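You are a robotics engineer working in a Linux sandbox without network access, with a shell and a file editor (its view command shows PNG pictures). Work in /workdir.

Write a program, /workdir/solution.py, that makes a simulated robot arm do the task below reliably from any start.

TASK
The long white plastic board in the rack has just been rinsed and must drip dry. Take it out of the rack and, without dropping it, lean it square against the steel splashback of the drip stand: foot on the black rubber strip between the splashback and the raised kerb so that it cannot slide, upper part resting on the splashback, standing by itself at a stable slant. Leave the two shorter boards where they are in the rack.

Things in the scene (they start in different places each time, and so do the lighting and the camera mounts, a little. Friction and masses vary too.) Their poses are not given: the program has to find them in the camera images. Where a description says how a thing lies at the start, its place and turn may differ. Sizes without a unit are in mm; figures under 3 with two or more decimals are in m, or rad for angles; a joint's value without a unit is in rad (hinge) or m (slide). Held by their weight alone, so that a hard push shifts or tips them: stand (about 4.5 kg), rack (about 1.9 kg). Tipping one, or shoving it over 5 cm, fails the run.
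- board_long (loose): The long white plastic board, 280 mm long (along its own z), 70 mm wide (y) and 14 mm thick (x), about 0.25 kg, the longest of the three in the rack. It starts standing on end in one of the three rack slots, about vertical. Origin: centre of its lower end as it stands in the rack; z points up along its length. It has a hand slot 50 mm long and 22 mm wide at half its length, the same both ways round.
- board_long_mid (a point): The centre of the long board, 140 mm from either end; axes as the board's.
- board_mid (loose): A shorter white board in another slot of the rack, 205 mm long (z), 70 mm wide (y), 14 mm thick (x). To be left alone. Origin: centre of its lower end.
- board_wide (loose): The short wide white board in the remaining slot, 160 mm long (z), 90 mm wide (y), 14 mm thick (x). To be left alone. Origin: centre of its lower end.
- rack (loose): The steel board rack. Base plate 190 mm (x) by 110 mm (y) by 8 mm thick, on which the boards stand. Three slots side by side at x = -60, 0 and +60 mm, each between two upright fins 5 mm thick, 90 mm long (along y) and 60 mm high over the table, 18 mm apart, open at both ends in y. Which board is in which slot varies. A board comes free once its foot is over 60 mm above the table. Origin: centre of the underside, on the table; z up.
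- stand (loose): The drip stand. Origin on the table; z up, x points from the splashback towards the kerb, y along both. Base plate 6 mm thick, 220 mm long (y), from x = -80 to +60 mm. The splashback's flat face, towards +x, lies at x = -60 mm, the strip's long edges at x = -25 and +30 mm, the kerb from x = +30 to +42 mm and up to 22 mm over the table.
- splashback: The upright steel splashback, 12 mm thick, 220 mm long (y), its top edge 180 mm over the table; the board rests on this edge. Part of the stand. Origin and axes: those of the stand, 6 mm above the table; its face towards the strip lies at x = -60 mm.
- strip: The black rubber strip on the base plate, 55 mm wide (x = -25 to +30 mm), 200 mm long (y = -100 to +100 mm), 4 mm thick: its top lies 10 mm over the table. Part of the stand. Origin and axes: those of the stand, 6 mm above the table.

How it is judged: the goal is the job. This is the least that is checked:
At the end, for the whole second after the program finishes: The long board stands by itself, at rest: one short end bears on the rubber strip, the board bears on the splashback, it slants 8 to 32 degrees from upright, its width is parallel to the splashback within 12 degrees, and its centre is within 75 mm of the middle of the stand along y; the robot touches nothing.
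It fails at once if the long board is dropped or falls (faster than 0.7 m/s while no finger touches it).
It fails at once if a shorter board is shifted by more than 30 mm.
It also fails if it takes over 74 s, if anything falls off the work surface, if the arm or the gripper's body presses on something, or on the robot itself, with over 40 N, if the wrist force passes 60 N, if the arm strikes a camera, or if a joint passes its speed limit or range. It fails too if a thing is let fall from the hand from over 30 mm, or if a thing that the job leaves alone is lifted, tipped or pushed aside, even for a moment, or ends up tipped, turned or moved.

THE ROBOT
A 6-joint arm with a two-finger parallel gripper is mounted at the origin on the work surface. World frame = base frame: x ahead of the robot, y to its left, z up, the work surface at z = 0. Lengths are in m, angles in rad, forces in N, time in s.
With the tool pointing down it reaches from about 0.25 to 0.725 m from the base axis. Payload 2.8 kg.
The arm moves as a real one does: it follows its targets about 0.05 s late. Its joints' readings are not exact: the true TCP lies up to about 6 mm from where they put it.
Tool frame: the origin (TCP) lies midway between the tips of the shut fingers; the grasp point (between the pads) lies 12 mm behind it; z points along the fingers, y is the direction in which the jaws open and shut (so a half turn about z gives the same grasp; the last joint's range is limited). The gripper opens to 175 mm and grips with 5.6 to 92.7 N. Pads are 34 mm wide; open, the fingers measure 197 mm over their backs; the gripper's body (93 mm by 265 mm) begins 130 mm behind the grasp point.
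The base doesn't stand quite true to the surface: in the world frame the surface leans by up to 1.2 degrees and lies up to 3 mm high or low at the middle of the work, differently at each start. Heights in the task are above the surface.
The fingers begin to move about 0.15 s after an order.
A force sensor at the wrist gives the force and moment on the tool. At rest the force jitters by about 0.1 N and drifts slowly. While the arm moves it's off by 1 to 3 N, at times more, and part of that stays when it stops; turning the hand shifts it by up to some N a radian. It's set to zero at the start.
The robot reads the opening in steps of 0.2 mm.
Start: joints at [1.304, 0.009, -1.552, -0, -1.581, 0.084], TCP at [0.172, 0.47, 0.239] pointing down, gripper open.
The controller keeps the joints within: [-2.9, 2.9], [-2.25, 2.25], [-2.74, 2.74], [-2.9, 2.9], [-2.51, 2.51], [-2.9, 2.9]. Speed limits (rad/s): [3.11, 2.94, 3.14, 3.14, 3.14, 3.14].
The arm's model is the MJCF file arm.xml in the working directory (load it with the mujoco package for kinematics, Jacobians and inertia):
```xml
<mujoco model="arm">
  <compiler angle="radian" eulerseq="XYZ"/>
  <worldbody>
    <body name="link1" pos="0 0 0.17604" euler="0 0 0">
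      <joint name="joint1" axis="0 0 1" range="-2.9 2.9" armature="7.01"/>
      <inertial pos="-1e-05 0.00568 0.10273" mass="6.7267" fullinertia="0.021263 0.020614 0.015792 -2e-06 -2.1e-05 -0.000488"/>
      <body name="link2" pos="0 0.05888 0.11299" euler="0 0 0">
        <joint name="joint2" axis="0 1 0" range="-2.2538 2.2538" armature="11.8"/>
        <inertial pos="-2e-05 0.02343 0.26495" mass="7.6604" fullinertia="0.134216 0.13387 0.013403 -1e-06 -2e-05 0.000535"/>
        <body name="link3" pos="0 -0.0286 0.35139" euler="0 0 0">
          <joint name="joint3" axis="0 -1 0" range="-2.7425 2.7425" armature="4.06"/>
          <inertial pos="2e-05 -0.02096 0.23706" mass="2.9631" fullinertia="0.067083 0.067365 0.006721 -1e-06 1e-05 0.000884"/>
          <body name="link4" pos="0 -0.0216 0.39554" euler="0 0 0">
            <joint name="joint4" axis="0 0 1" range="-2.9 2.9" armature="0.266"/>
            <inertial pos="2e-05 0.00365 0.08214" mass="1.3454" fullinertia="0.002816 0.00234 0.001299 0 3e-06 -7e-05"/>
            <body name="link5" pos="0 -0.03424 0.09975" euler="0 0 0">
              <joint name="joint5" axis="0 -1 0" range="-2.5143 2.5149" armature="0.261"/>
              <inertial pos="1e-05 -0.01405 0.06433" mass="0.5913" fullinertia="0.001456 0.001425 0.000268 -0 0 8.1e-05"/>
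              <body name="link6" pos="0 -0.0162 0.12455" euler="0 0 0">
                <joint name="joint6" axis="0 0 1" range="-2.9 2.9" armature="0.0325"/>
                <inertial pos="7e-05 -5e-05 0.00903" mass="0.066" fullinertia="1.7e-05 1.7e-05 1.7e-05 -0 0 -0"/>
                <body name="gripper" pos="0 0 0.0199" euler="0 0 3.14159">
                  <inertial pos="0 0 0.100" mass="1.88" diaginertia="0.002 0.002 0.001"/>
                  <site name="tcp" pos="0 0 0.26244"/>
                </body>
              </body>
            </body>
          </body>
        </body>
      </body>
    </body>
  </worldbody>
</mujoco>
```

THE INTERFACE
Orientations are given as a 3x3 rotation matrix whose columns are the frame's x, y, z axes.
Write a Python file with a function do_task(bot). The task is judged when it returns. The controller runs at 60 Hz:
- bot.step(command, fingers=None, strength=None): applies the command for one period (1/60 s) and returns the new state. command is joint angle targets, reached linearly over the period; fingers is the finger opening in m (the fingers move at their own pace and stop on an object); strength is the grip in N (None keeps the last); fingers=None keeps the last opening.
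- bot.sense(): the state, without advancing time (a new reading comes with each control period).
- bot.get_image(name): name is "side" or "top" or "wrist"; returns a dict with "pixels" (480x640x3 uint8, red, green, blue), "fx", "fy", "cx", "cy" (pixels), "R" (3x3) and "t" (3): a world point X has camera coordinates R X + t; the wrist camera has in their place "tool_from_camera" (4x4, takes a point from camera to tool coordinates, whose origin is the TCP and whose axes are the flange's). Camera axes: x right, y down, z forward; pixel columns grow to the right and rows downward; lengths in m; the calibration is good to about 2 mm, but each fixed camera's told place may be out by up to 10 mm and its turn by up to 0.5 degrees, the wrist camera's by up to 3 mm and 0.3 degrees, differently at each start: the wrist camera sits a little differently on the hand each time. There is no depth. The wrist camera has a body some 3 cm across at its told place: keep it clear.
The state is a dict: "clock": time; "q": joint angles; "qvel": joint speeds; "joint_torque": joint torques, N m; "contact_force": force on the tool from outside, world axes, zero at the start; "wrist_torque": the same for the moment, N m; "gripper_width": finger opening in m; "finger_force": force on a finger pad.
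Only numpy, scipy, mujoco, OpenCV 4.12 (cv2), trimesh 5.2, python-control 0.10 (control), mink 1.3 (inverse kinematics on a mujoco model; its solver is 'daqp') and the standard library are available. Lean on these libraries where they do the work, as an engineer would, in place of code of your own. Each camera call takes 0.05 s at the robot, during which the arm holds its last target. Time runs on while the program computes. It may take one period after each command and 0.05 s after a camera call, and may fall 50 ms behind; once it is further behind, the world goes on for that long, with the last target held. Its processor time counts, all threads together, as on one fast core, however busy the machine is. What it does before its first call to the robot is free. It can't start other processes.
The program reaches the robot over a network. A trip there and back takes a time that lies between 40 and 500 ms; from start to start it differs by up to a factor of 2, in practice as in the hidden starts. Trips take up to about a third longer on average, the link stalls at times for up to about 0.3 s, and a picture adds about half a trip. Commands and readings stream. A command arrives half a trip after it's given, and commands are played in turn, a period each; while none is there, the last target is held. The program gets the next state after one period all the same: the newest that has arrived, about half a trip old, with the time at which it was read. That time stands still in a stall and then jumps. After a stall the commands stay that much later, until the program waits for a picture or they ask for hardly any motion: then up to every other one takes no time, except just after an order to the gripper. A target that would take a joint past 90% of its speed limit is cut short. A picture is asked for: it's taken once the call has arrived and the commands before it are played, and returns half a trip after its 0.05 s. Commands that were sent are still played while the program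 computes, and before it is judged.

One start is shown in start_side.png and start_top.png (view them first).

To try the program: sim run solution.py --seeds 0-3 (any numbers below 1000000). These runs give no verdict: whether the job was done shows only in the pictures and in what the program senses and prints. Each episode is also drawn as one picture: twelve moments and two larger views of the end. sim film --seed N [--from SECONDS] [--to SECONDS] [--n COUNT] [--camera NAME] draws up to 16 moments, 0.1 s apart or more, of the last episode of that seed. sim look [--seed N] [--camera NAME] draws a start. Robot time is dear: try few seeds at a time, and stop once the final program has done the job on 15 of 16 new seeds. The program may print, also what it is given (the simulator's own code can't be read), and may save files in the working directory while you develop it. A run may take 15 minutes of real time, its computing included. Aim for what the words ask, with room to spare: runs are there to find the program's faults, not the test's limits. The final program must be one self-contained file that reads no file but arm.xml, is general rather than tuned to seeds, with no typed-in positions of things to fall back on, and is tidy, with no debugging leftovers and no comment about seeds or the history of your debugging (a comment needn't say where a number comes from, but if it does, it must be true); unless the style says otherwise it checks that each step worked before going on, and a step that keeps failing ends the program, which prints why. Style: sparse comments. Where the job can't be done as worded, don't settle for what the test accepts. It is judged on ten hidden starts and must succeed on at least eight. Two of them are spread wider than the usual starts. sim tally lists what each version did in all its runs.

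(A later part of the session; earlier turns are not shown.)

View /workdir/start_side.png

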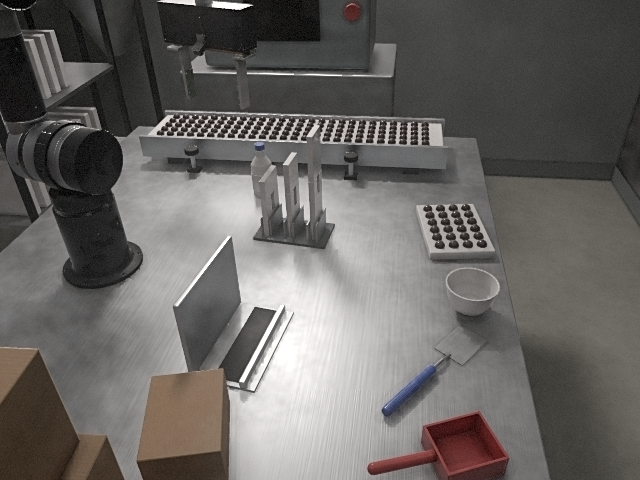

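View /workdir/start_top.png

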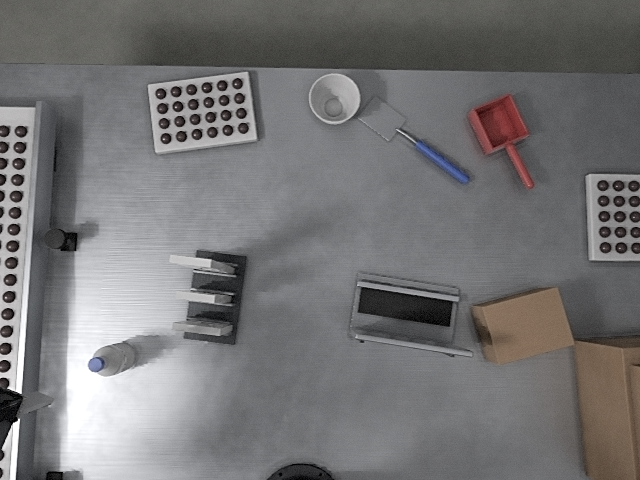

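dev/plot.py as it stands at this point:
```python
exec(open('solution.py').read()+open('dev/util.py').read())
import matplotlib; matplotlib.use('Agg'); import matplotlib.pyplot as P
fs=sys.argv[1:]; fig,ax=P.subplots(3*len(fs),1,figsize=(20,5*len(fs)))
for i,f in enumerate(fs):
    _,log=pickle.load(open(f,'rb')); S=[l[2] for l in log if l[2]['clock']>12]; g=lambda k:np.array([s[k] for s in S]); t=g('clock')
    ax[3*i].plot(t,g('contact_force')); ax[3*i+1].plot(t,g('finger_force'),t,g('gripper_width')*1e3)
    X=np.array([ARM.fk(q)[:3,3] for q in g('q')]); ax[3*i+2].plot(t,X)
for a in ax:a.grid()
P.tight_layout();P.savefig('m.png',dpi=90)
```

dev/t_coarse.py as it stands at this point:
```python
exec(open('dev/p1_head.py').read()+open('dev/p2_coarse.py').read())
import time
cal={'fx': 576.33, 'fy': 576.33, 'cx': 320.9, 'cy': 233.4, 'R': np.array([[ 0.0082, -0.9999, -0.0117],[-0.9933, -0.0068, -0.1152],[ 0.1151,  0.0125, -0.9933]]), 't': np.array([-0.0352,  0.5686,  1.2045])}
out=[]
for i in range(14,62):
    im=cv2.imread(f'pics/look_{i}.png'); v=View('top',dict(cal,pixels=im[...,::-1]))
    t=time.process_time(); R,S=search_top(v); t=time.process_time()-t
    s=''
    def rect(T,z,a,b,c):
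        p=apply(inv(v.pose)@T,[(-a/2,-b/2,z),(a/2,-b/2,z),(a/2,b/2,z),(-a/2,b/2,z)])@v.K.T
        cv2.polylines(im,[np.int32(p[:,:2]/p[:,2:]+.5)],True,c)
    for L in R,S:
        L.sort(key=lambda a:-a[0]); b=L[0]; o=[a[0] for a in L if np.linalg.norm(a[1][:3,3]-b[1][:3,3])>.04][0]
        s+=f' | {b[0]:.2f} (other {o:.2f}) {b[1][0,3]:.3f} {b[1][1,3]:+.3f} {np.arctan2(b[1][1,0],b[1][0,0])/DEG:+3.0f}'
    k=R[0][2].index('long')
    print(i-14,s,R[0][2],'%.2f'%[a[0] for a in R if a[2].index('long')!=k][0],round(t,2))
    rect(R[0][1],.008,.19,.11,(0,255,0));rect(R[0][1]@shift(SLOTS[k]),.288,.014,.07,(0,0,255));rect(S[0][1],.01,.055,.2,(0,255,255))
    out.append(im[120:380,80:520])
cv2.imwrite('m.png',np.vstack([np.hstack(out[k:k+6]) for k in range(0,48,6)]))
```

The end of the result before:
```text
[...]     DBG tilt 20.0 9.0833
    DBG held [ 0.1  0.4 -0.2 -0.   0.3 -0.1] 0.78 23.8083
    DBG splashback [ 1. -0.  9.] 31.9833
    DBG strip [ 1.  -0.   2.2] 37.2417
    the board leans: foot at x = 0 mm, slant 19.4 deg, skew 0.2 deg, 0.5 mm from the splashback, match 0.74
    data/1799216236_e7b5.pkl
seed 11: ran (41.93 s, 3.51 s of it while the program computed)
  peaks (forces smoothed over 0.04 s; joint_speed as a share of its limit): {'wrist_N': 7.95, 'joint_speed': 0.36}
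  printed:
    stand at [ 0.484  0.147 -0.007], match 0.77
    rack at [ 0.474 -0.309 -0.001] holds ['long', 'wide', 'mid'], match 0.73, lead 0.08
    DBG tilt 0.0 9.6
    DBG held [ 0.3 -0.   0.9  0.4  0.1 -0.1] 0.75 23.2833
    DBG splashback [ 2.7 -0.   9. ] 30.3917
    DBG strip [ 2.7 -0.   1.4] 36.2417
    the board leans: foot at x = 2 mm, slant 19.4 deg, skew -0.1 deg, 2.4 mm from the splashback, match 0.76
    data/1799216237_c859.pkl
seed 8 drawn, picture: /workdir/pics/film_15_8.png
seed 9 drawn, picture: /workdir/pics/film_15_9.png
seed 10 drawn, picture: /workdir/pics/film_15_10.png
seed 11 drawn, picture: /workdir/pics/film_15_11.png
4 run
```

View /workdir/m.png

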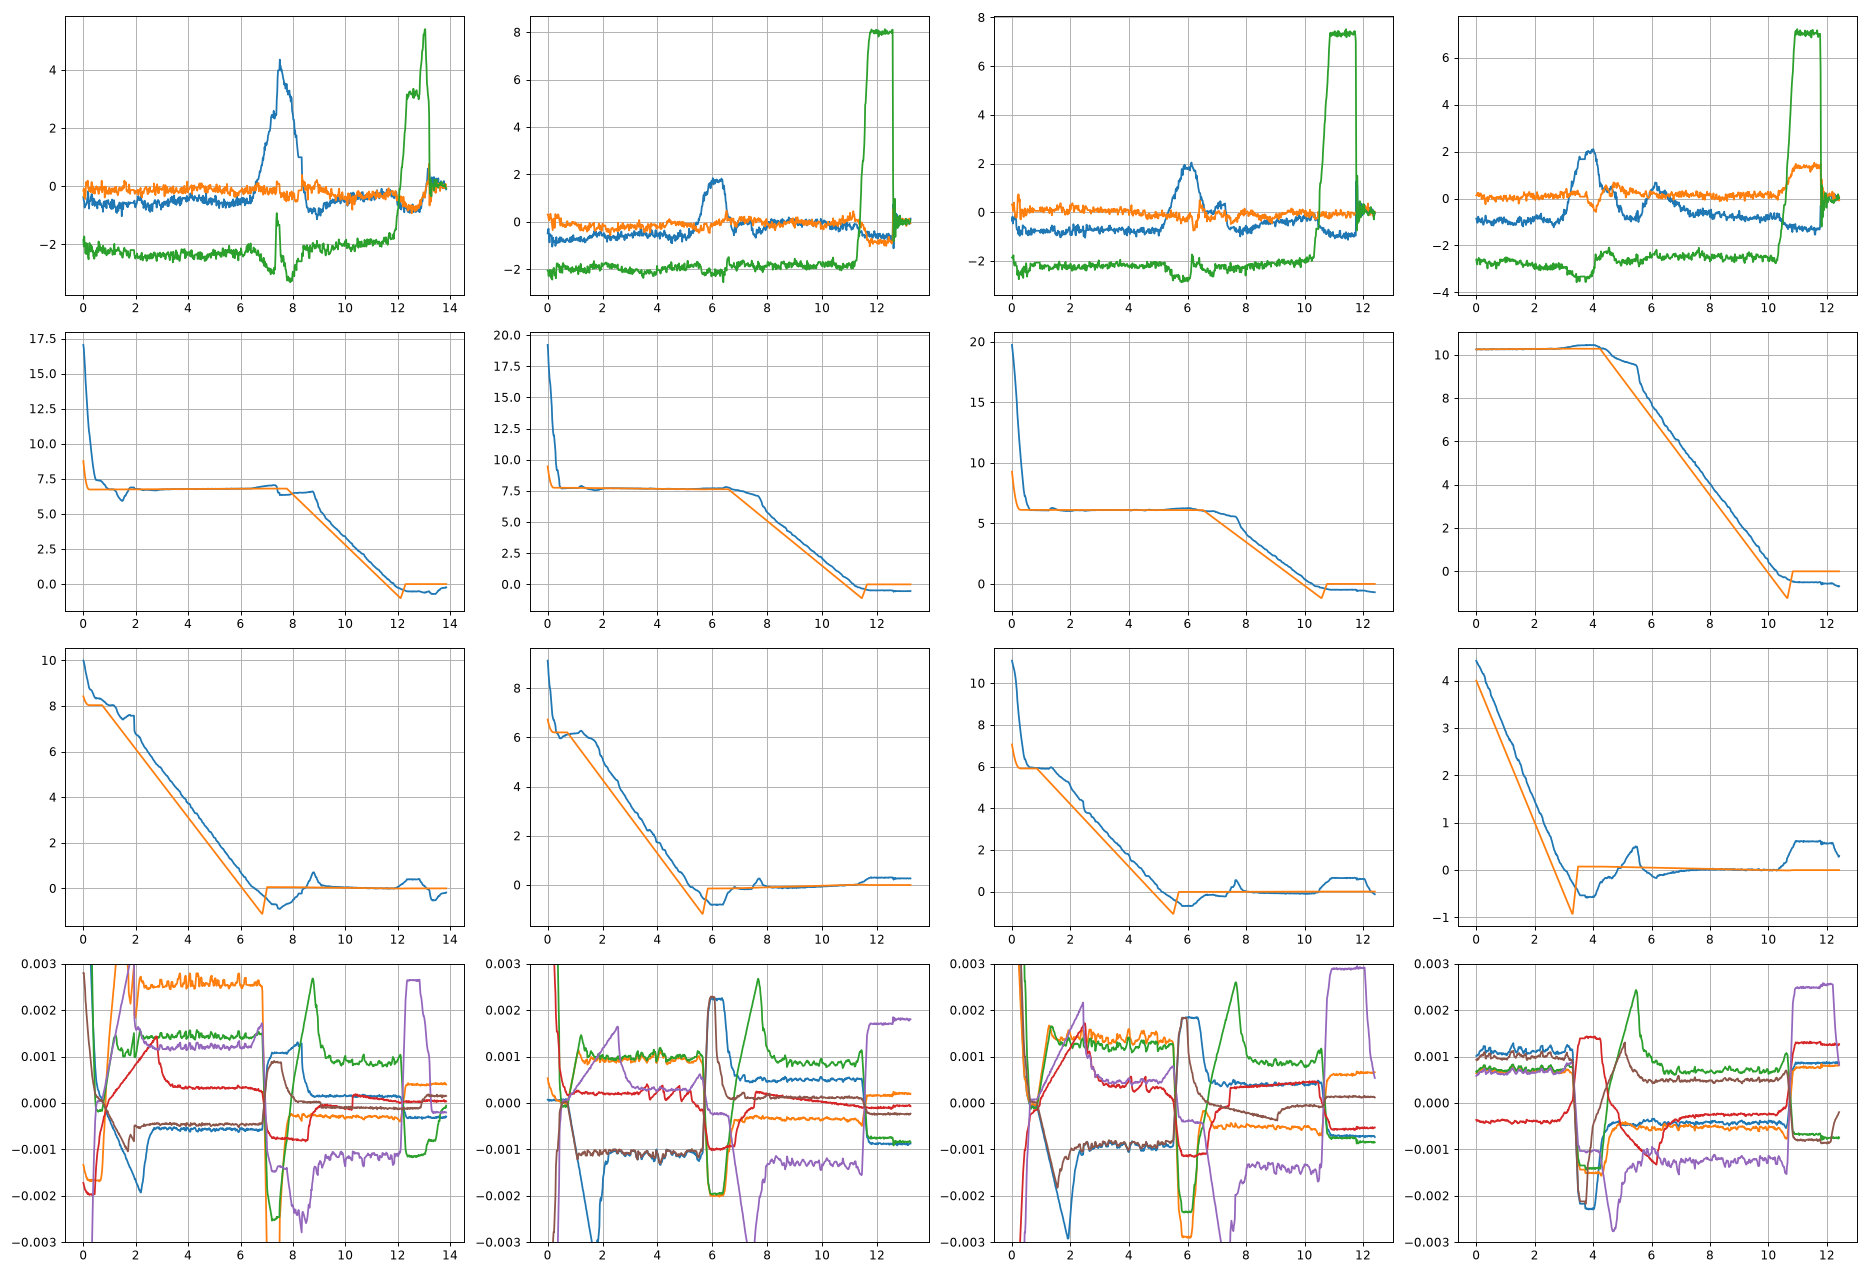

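```bash
cd /workdir; cat > dev/t_coarse2.py <<'E'
exec(open('solution.py').read()+open('dev/util.py').read())
cal={'fx': 576.33, 'fy': 576.33, 'cx': 320.9, 'cy': 233.4, 'R': np.array([[ 0.0082, -0.9999, -0.0117],[-0.9933, -0.0068, -0.1152],[ 0.1151,  0.0125, -0.9933]]), 't': np.array([-0.0352,  0.5686,  1.2045])}
out=[]
for i in range(14,62):
    im=cv2.imread(f'pics/look_{i}.png'); v=View('top',dict(cal,pixels=im[...,::-1]),ARM.tool,.175); v.px=im
    r,s=survey([v]); R,S=search_top(v)
    k=[np.allclose(T,r.base.guess) for T in R].index(True)
    print(i-14,k,''.join(n[0] for n in r.boards),'%.2f %.2f %.1f'%(r.match(),s.match(),s.base.pose[0,0]),end=' | ')
    out+=[draw(r,0,190),draw(s,0,190)]
cv2.imwrite('m.png',np.vstack([np.hstack(out[k:k+12]) for k in range(0,96,12)]))
E
OMP_NUM_THREADS=1 python dev/t_coarse2.py; sed -n '/- arm$/,$p' solution.py; awk 'length>120' solution.py
```

View /workdir/m.png

```text
0 0 mwl 0.76 0.75 1.0 | 1 0 wlm 0.76 0.76 1.0 | 2 0 wml 0.81 0.83 1.0 | 3 0 mlw 0.67 0.70 1.0 | 4 0 mwl 0.75 0.76 1.0 | 5 0 lmw 0.77 0.75 1.0 | 6 0 wml 0.72 0.70 1.0 | 7 0 mlw 0.72 0.74 1.0 | 8 0 wml 0.79 0.71 1.0 | 9 0 wml 0.72 0.74 1.0 | 10 0 mwl 0.69 0.73 1.0 | 11 0 lwm 0.76 0.80 1.0 | 12 0 wml 0.80 0.78 1.0 | 13 1 wlm 0.69 0.69 1.0 | 14 0 lwm 0.79 0.78 1.0 | 15 0 wml 0.70 0.78 1.0 | 16 0 mlw 0.76 0.77 1.0 | 17 0 wlm 0.71 0.73 1.0 | 18 0 mwl 0.80 0.74 1.0 | 19 0 lwm 0.81 0.83 1.0 | 20 0 wlm 0.78 0.75 1.0 | 21 0 lmw 0.73 0.77 1.0 | 22 0 lwm 0.68 0.75 1.0 | 23 0 mwl 0.73 0.76 1.0 | 24 0 lmw 0.71 0.67 1.0 | 25 0 wml 0.66 0.74 1.0 | 26 0 wml 0.79 0.78 1.0 | 27 0 lwm 0.78 0.76 1.0 | 28 0 lmw 0.73 0.79 1.0 | 29 0 lwm 0.80 0.80 1.0 | 30 0 lwm 0.78 0.77 1.0 | 31 0 lwm 0.82 0.75 1.0 | 32 0 mlw 0.70 0.73 1.0 | 33 0 mlw 0.79 0.76 1.0 | 34 0 lwm 0.68 0.73 1.0 | 35 0 wml 0.74 0.71 1.0 | 36 0 mwl 0.57 0.78 1.0 | 37 0 mlw 0.67 0.71 1.0 | 38 0 mlw 0.71 0.74 1.0 | 39 0 lwm 0.80 0.78 1.0 | 40 0 lwm 0.74 0.73 1.0 | 41 0 wlm 0.67 0.73 1.0 | 42 0 wlm 0.67 0.70 1.0 | 43 0 lwm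 0.82 0.77 1.0 | 44 0 lwm 0.84 0.80 1.0 | 45 0 mlw 0.72 0.69 1.0 | 46 0 wml 0.71 0.77 1.0 | 47 0 lmw 0.80 0.76 1.0 | # ---------------------------------------------------------------- arm

class Arm:
    JOINT_LIMITS = np.array([2.9, 2.25, 2.74, 2.9, 2.51, 2.9]) - 0.1
    STRAIGHTEST_ELBOW = -0.35
    JOINT_SPEED = 1.2
    RELIEF = 0.3 * MM

    def __init__(self, bot):
        self.bot = bot
        self.kinematics = mink.Configuration(mujoco.MjModel.from_xml_path("arm.xml"))
        self.task = mink.FrameTask("tcp", "site", position_cost=1.0, orientation_cost=0.4, lm_damping=0.5)
        self.state = bot.sense()
        self.home = np.array(self.state["q"])
        self.q = self.home.copy()

    def fk(self, q):
        self.kinematics.update(np.array(q))
        return self.kinematics.get_transform_frame_to_world("tcp", "site").as_matrix()

    def ik(self, T, q=None):
        """Elbow-up joint angles for a tool pose, or None when it is out of comfortable reach."""
        if q is None:
            q = np.r_[np.arctan2(T[1, 3], T[0, 3]), self.home[1:]]
        self.kinematics.update(q)
        self.task.set_target(mink.SE3.from_matrix(T))
        for _ in range(40):
            if np.abs(self.task.compute_error(self.kinematics)).max() < 5e-6:
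                q = self.kinematics.q.copy()
                return q if np.all(np.abs(q) < self.JOINT_LIMITS) and q[2] < self.STRAIGHTEST_ELBOW else None
            velocity = mink.solve_ik(self.kinematics, [self.task], 1.0, "daqp", damping=1e-8, limits=[])
            self.kinematics.integrate_inplace(velocity, 1.0)
        return None

    def reaches(self, *poses):
        return all(self.ik(T) is not None for T in poses)

    @property
    def tool(self):
        return self.fk(self.q)

    def step(self, q, **grip):
        self.q = q
        self.state = self.bot.step(q, **grip)

    def wait(self, seconds):
        for _ in range(round(seconds / DT)):
            self.step(self.q)

    def line(self, goal):
        """Joint path over 0..1 that takes the tool straight to the goal, and its length."""
        start = self.tool
        travel = goal[:3, 3] - start[:3, 3]
        twist = Rotation.from_matrix(start[:3, :3].T @ goal[:3, :3]).as_rotvec()
        knots = np.linspace(0, 1, 3 + int(np.linalg.norm(travel) / 0.04 + np.linalg.norm(twist) / 0.2))
        joints = [self.q]
        for s in knots[1:]:
            joints.append(self.ik(pose(s * travel) @ start @ pose(rotvec=s * twist), joints[-1]))
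            if joints[-1] is None:
                raise Failure(f"no straight path to {goal[:3, 3].round(3)}")
        return CubicSpline(knots, joints), np.linalg.norm(travel)

    def play(self, path, seconds):
        """Follow a path with a minimum-jerk profile, whose peak speed is 1.875 times its mean."""
        steepest = np.abs(path(np.linspace(0, 1, 30), 1)).max()
        n = int(max(seconds, 1.875 * steepest / self.JOINT_SPEED, 0.5) / DT)
        t = np.arange(1, n + 1) / n
        for q in path(t ** 3 * (10 - 15 * t + 6 * t * t)):
            self.step(q)

    def move(self, goal, speed=0.2):
        path, length = self.line(goal)
        self.play(path, 0.4 + length / speed)

    def settle(self):
        """Wait until the readings, which come late, show the arm at rest on its target."""
        calm = 0
        for _ in range(round(3 / DT)):
            clock = self.state["clock"]
            self.step(self.q)
            if np.abs(self.state["q"] - self.q).max() > 0.006 or np.abs(self.state["qvel"]).max() > 0.01:
                calm = 0
            elif self.state["clock"] > clock:
                calm += 1
            if calm >= 6:
                return
        raise Failure("the arm does not come to rest on its target")

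    def force(self):
        readings = []
        for _ in range(8):
            self.step(self.q)
            readings.append(self.state["contact_force"])
        return np.mean(readings, 0)

    def feel(self, goal, speed, threshold):
        """Creep towards the goal until something pushes back, then ease back to a bare touch."""
        start = self.tool
        path, length = self.line(goal)
        ahead = (goal - start)[:3, 3] / length
        self.settle()
        unloaded = self.force()
        pushed = {}
        for s in np.minimum(np.arange(0, length / speed + 0.8, DT) * speed / length, 1):
            self.step(path(s))
            if (unloaded - self.state["contact_force"]) @ ahead > threshold:
                pushed[self.state["clock"]] = self.state["q"]
            else:
                pushed.clear()
            if len(pushed) >= 3:
                touch = (self.fk(pushed[min(pushed)]) - start)[:3, 3] @ ahead
                for q in path(np.linspace(s, np.clip((touch - self.RELIEF) / length, 0, s), 12)):
                    self.step(q)
                self.wait(0.5)
                return True
        return False

    def fingers(self, opening, seconds, strength=None):
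        """Ease the fingers to an opening and wait until they reach it or bear on something."""
        for width in np.linspace(self.state["gripper_width"], opening, round(seconds / DT)):
            self.step(self.q, fingers=width, strength=strength)
        for _ in range(round(2 / DT)):
            self.step(self.q)
            error = self.state["gripper_width"] - opening
            if abs(error) < 2 * MM or (strength and self.state["finger_force"] > 0.6 * strength):
                return

    def look(self, camera):
        if camera == "wrist":
            self.settle()
        shot = self.bot.get_image(camera)
        self.step(self.q)
        return View(camera, shot, self.fk(self.state["q"]), self.state["gripper_width"])


# ---------------------------------------------------------------- plan

def tilted(tilt):
    """Tool pointing down and towards +x by the tilt, jaws along y."""
    return turn(y=-tilt) @ turn(x=np.pi)


def viewpoint(arm, base, y=0.0):
    outward = base @ turn(z=np.pi * (base[0, 0] < 0))
    for tilt in np.arange(0, 31, 5) * DEG:
        tool = outward @ shift(-0.03 - 0.1 * tilt, y, VIEW_HEIGHT) @ tilted(tilt)
        if arm.reaches(tool, shift(z=0.02) @ tool):
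            return tool
    raise Failure(f"no reachable viewpoint over {base[:2, 3].round(3)}")


@dataclass
class Plan:
    """A grip across the board's width; tilting the hand outwards extends the arm's reach."""
    tilt: float
    flip: float

    @property
    def grip(self):
        return shift(z=GRIP_HEIGHT) @ tilted(self.tilt) @ shift(z=0.012)

    def leaning(self, gap=0.0, rise=0.0):
        """The board in the stand's frame: a gap off the splashback, drawn up its own length by a rise."""
        foot = shift(FOOT_X, 0, STRIP_TOP) @ turn(y=-SLANT)
        return foot @ shift(THICKNESS / 2 + gap, 0, rise) @ turn(z=self.flip)

    def hovering(self, height):
        return shift(z=height) @ self.leaning(CLEARANCE, CLEARANCE)


def make_plan(arm, board, stand):
    for tilt in np.arange(0, 41, 5) * DEG:
        plan = Plan(tilt, np.pi * (stand[0, 0] < 0))
        stops = (board, board @ shift(z=LIFT + 0.02), stand @ plan.hovering(LIFT + 0.01),
                 stand @ plan.leaning(-0.015, -0.015))
        if arm.reaches(*(T @ plan.grip for T in stops)):
            return plan
    raise Failure("no grip reaches both the rack and the stand")


# ---------------------------------------------------------------- steps

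def survey(views):
    rack_places, strip_places = search_top(views[0])
    racks, stands = [], []
    for place in rack_places:
        with suppress(Failure):
            racks.append(sort_boards(place, views)[0])
    for place, flip in product(strip_places, (0, np.pi)):
        with suppress(Failure):
            stands.append(rough_scene(STAND_SHAPE, place @ turn(z=flip) @ shift(-np.mean(STRIP_X)), views))
    if not (racks and stands):
        raise Failure("the fixed cameras do not show both the rack and the stand")
    return max(racks, key=Scene.match), max(stands, key=Scene.match)


def measure_stand(arm, stand):
    for y in (0.0, 0.05):
        arm.move(viewpoint(arm, stand.base.pose, y), 0.35)
        stand.add(arm.look("wrist"))
        stand.fit()
        if stand.match() > GOOD_MATCH:
            print(f"stand at {stand.base.pose[:3, 3].round(3)}, match {stand.match():.2f}")
            return
    raise Failure(f"the stand is not recognised (match {stand.match():.2f})")


def measure_rack(arm, rack, views):
    """Seen from one side, the boards' tops part by height, which tells the long one."""
    inwards = -np.copysign(0.08, rack.base.pose[1, 3])
    for y in (inwards, -inwards):
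        arm.move(viewpoint(arm, rack.base.pose, y), 0.35)
        views = views + [arm.look("wrist")]
        rack, *others = sort_boards(rack.base.guess, views)
        slot = list(rack.boards).index("long")
        lead = rack.match() - max(s.match() for s in others if list(s.boards).index("long") != slot)
        rack.fit()
        if rack.match() > GOOD_MATCH and lead > 0.01:
            print(f"rack at {rack.base.pose[:3, 3].round(3)} holds {list(rack.boards)}, "
                  f"match {rack.match():.2f}, lead {lead:.2f}")
            return rack
    raise Failure(f"the long board is not recognised (match {rack.match():.2f}, lead {lead:.2f})")


def holding(arm):
    return abs(arm.state["gripper_width"] - WIDTH) < 5 * MM and arm.state["finger_force"] > 0.3 * GRIP_FORCE


def pick(arm, rack, plan):
    board = rack.boards["long"]
    for _ in range(2):
        arm.step(arm.q, fingers=OPENING)
        arm.move(board.pose @ plan.grip @ shift(z=-STANDOFF))
        rack.add(arm.look("wrist"))
        rack.fit()
        arm.move(board.pose @ plan.grip, 0.09)
        arm.fingers(WIDTH - 0.015, 1.0, GRIP_FORCE)
        arm.settle()
        if holding(arm):
            break
        arm.fingers(OPENING, 0.5)
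    else:
        raise Failure("the fingers do not get hold of the long board")
    arm.move(board.pose @ shift(z=LIFT) @ plan.grip, 0.10)
    if not holding(arm):
        raise Failure("the board slipped out on leaving the rack")


def carry(arm, stand, plan):
    """Bring the foot over the strip; returns the grip as measured there."""
    for height, speed in ((LIFT - 0.01, 0.2), (0.02, 0.13)):
        arm.move(stand.base.pose @ plan.hovering(height) @ plan.grip, speed)
    board = stand.put_board("long", arm.tool @ inv(plan.grip), (2, 1.5, 2.5, 0.4, 1.0, 1.0), pivot=GRIP_HEIGHT)
    for camera in ("wrist", "side"):
        stand.add(arm.look(camera))
    if not holding(arm):
        raise Failure("the board slipped out on the way to the stand")
    stand.fit()
    if stand.match(board) < FAIR_MATCH:
        raise Failure(f"the board is not seen where the hand should hold it (match {stand.match(board):.2f})")
    return inv(board.pose) @ arm.tool


def lean(arm, stand, plan, grip):
    """Touch the splashback's edge with the board's back, then slide the foot down onto the strip."""
    arm.move(stand.base.pose @ plan.hovering(0) @ grip, 0.03)
    normal, _, along = (stand.base.pose @ turn(y=-SLANT))[:3, :3].T
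    for surface, direction, speed, force in (("splashback", normal, 1.5 * MM, 1.2), ("strip", along, 1.8 * MM, 2.5)):
        if not arm.feel(pose(-2 * CLEARANCE * direction) @ arm.tool, speed, force):
            raise Failure(f"the board does not meet the {surface}")


def release(arm):
    arm.fingers(OPENING, 1.0)
    if arm.state["gripper_width"] < WIDTH + 0.02:
        raise Failure("the fingers do not open")
    arm.move(arm.tool @ shift(z=-STANDOFF), 0.08)


def verify(arm, stand, plan):
    board = stand.put_board("long", plan.leaning(), (5, 5, 1, 0.5, 2, 2), stand.base)
    for camera in ("wrist", "side"):
        stand.add(arm.look(camera))
    stand.fit()
    back = inv(stand.base.pose) @ board.pose @ turn(z=plan.flip) @ shift(-THICKNESS / 2)
    foot, slant, skew = back[0, 3], np.arcsin(-back[0, 2]), np.arcsin(back[0, 1])
    gap = -apply(inv(back), (SPLASH_X, back[1, 3], SPLASH_TOP))[0]
    seen = (f"foot at x = {foot / MM:.0f} mm, slant {slant / DEG:.1f} deg, skew {skew / DEG:.1f} deg, "
            f"{gap / MM:.1f} mm from the splashback, match {stand.match(board):.2f}")
    if not (stand.match(board) > FAIR_MATCH and STRIP_X[0] < foot < STRIP_X[1] and abs(gap) < 5 * MM
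            and abs(slant - SLANT) < 6 * DEG and abs(skew) < 6 * DEG):
        raise Failure(f"the board is not seen leaning as it should: {seen}")
    print(f"the board leans: {seen}")


def do_task(bot):
    arm = Arm(bot)
    try:
        views = [arm.look("top"), arm.look("side")]
        arm.move(shift(z=VIEW_HEIGHT - arm.tool[2, 3]) @ arm.tool)
        rack, stand = survey(views)
        measure_stand(arm, stand)
        rack = measure_rack(arm, rack, views)
        plan = make_plan(arm, rack.boards["long"].pose, stand.base.pose)
        pick(arm, rack, plan)
        grip = carry(arm, stand, plan)
        lean(arm, stand, plan, grip)
        release(arm)
        verify(arm, stand, plan)
    except Failure as reason:
        print(f"stopped: {reason}")
```

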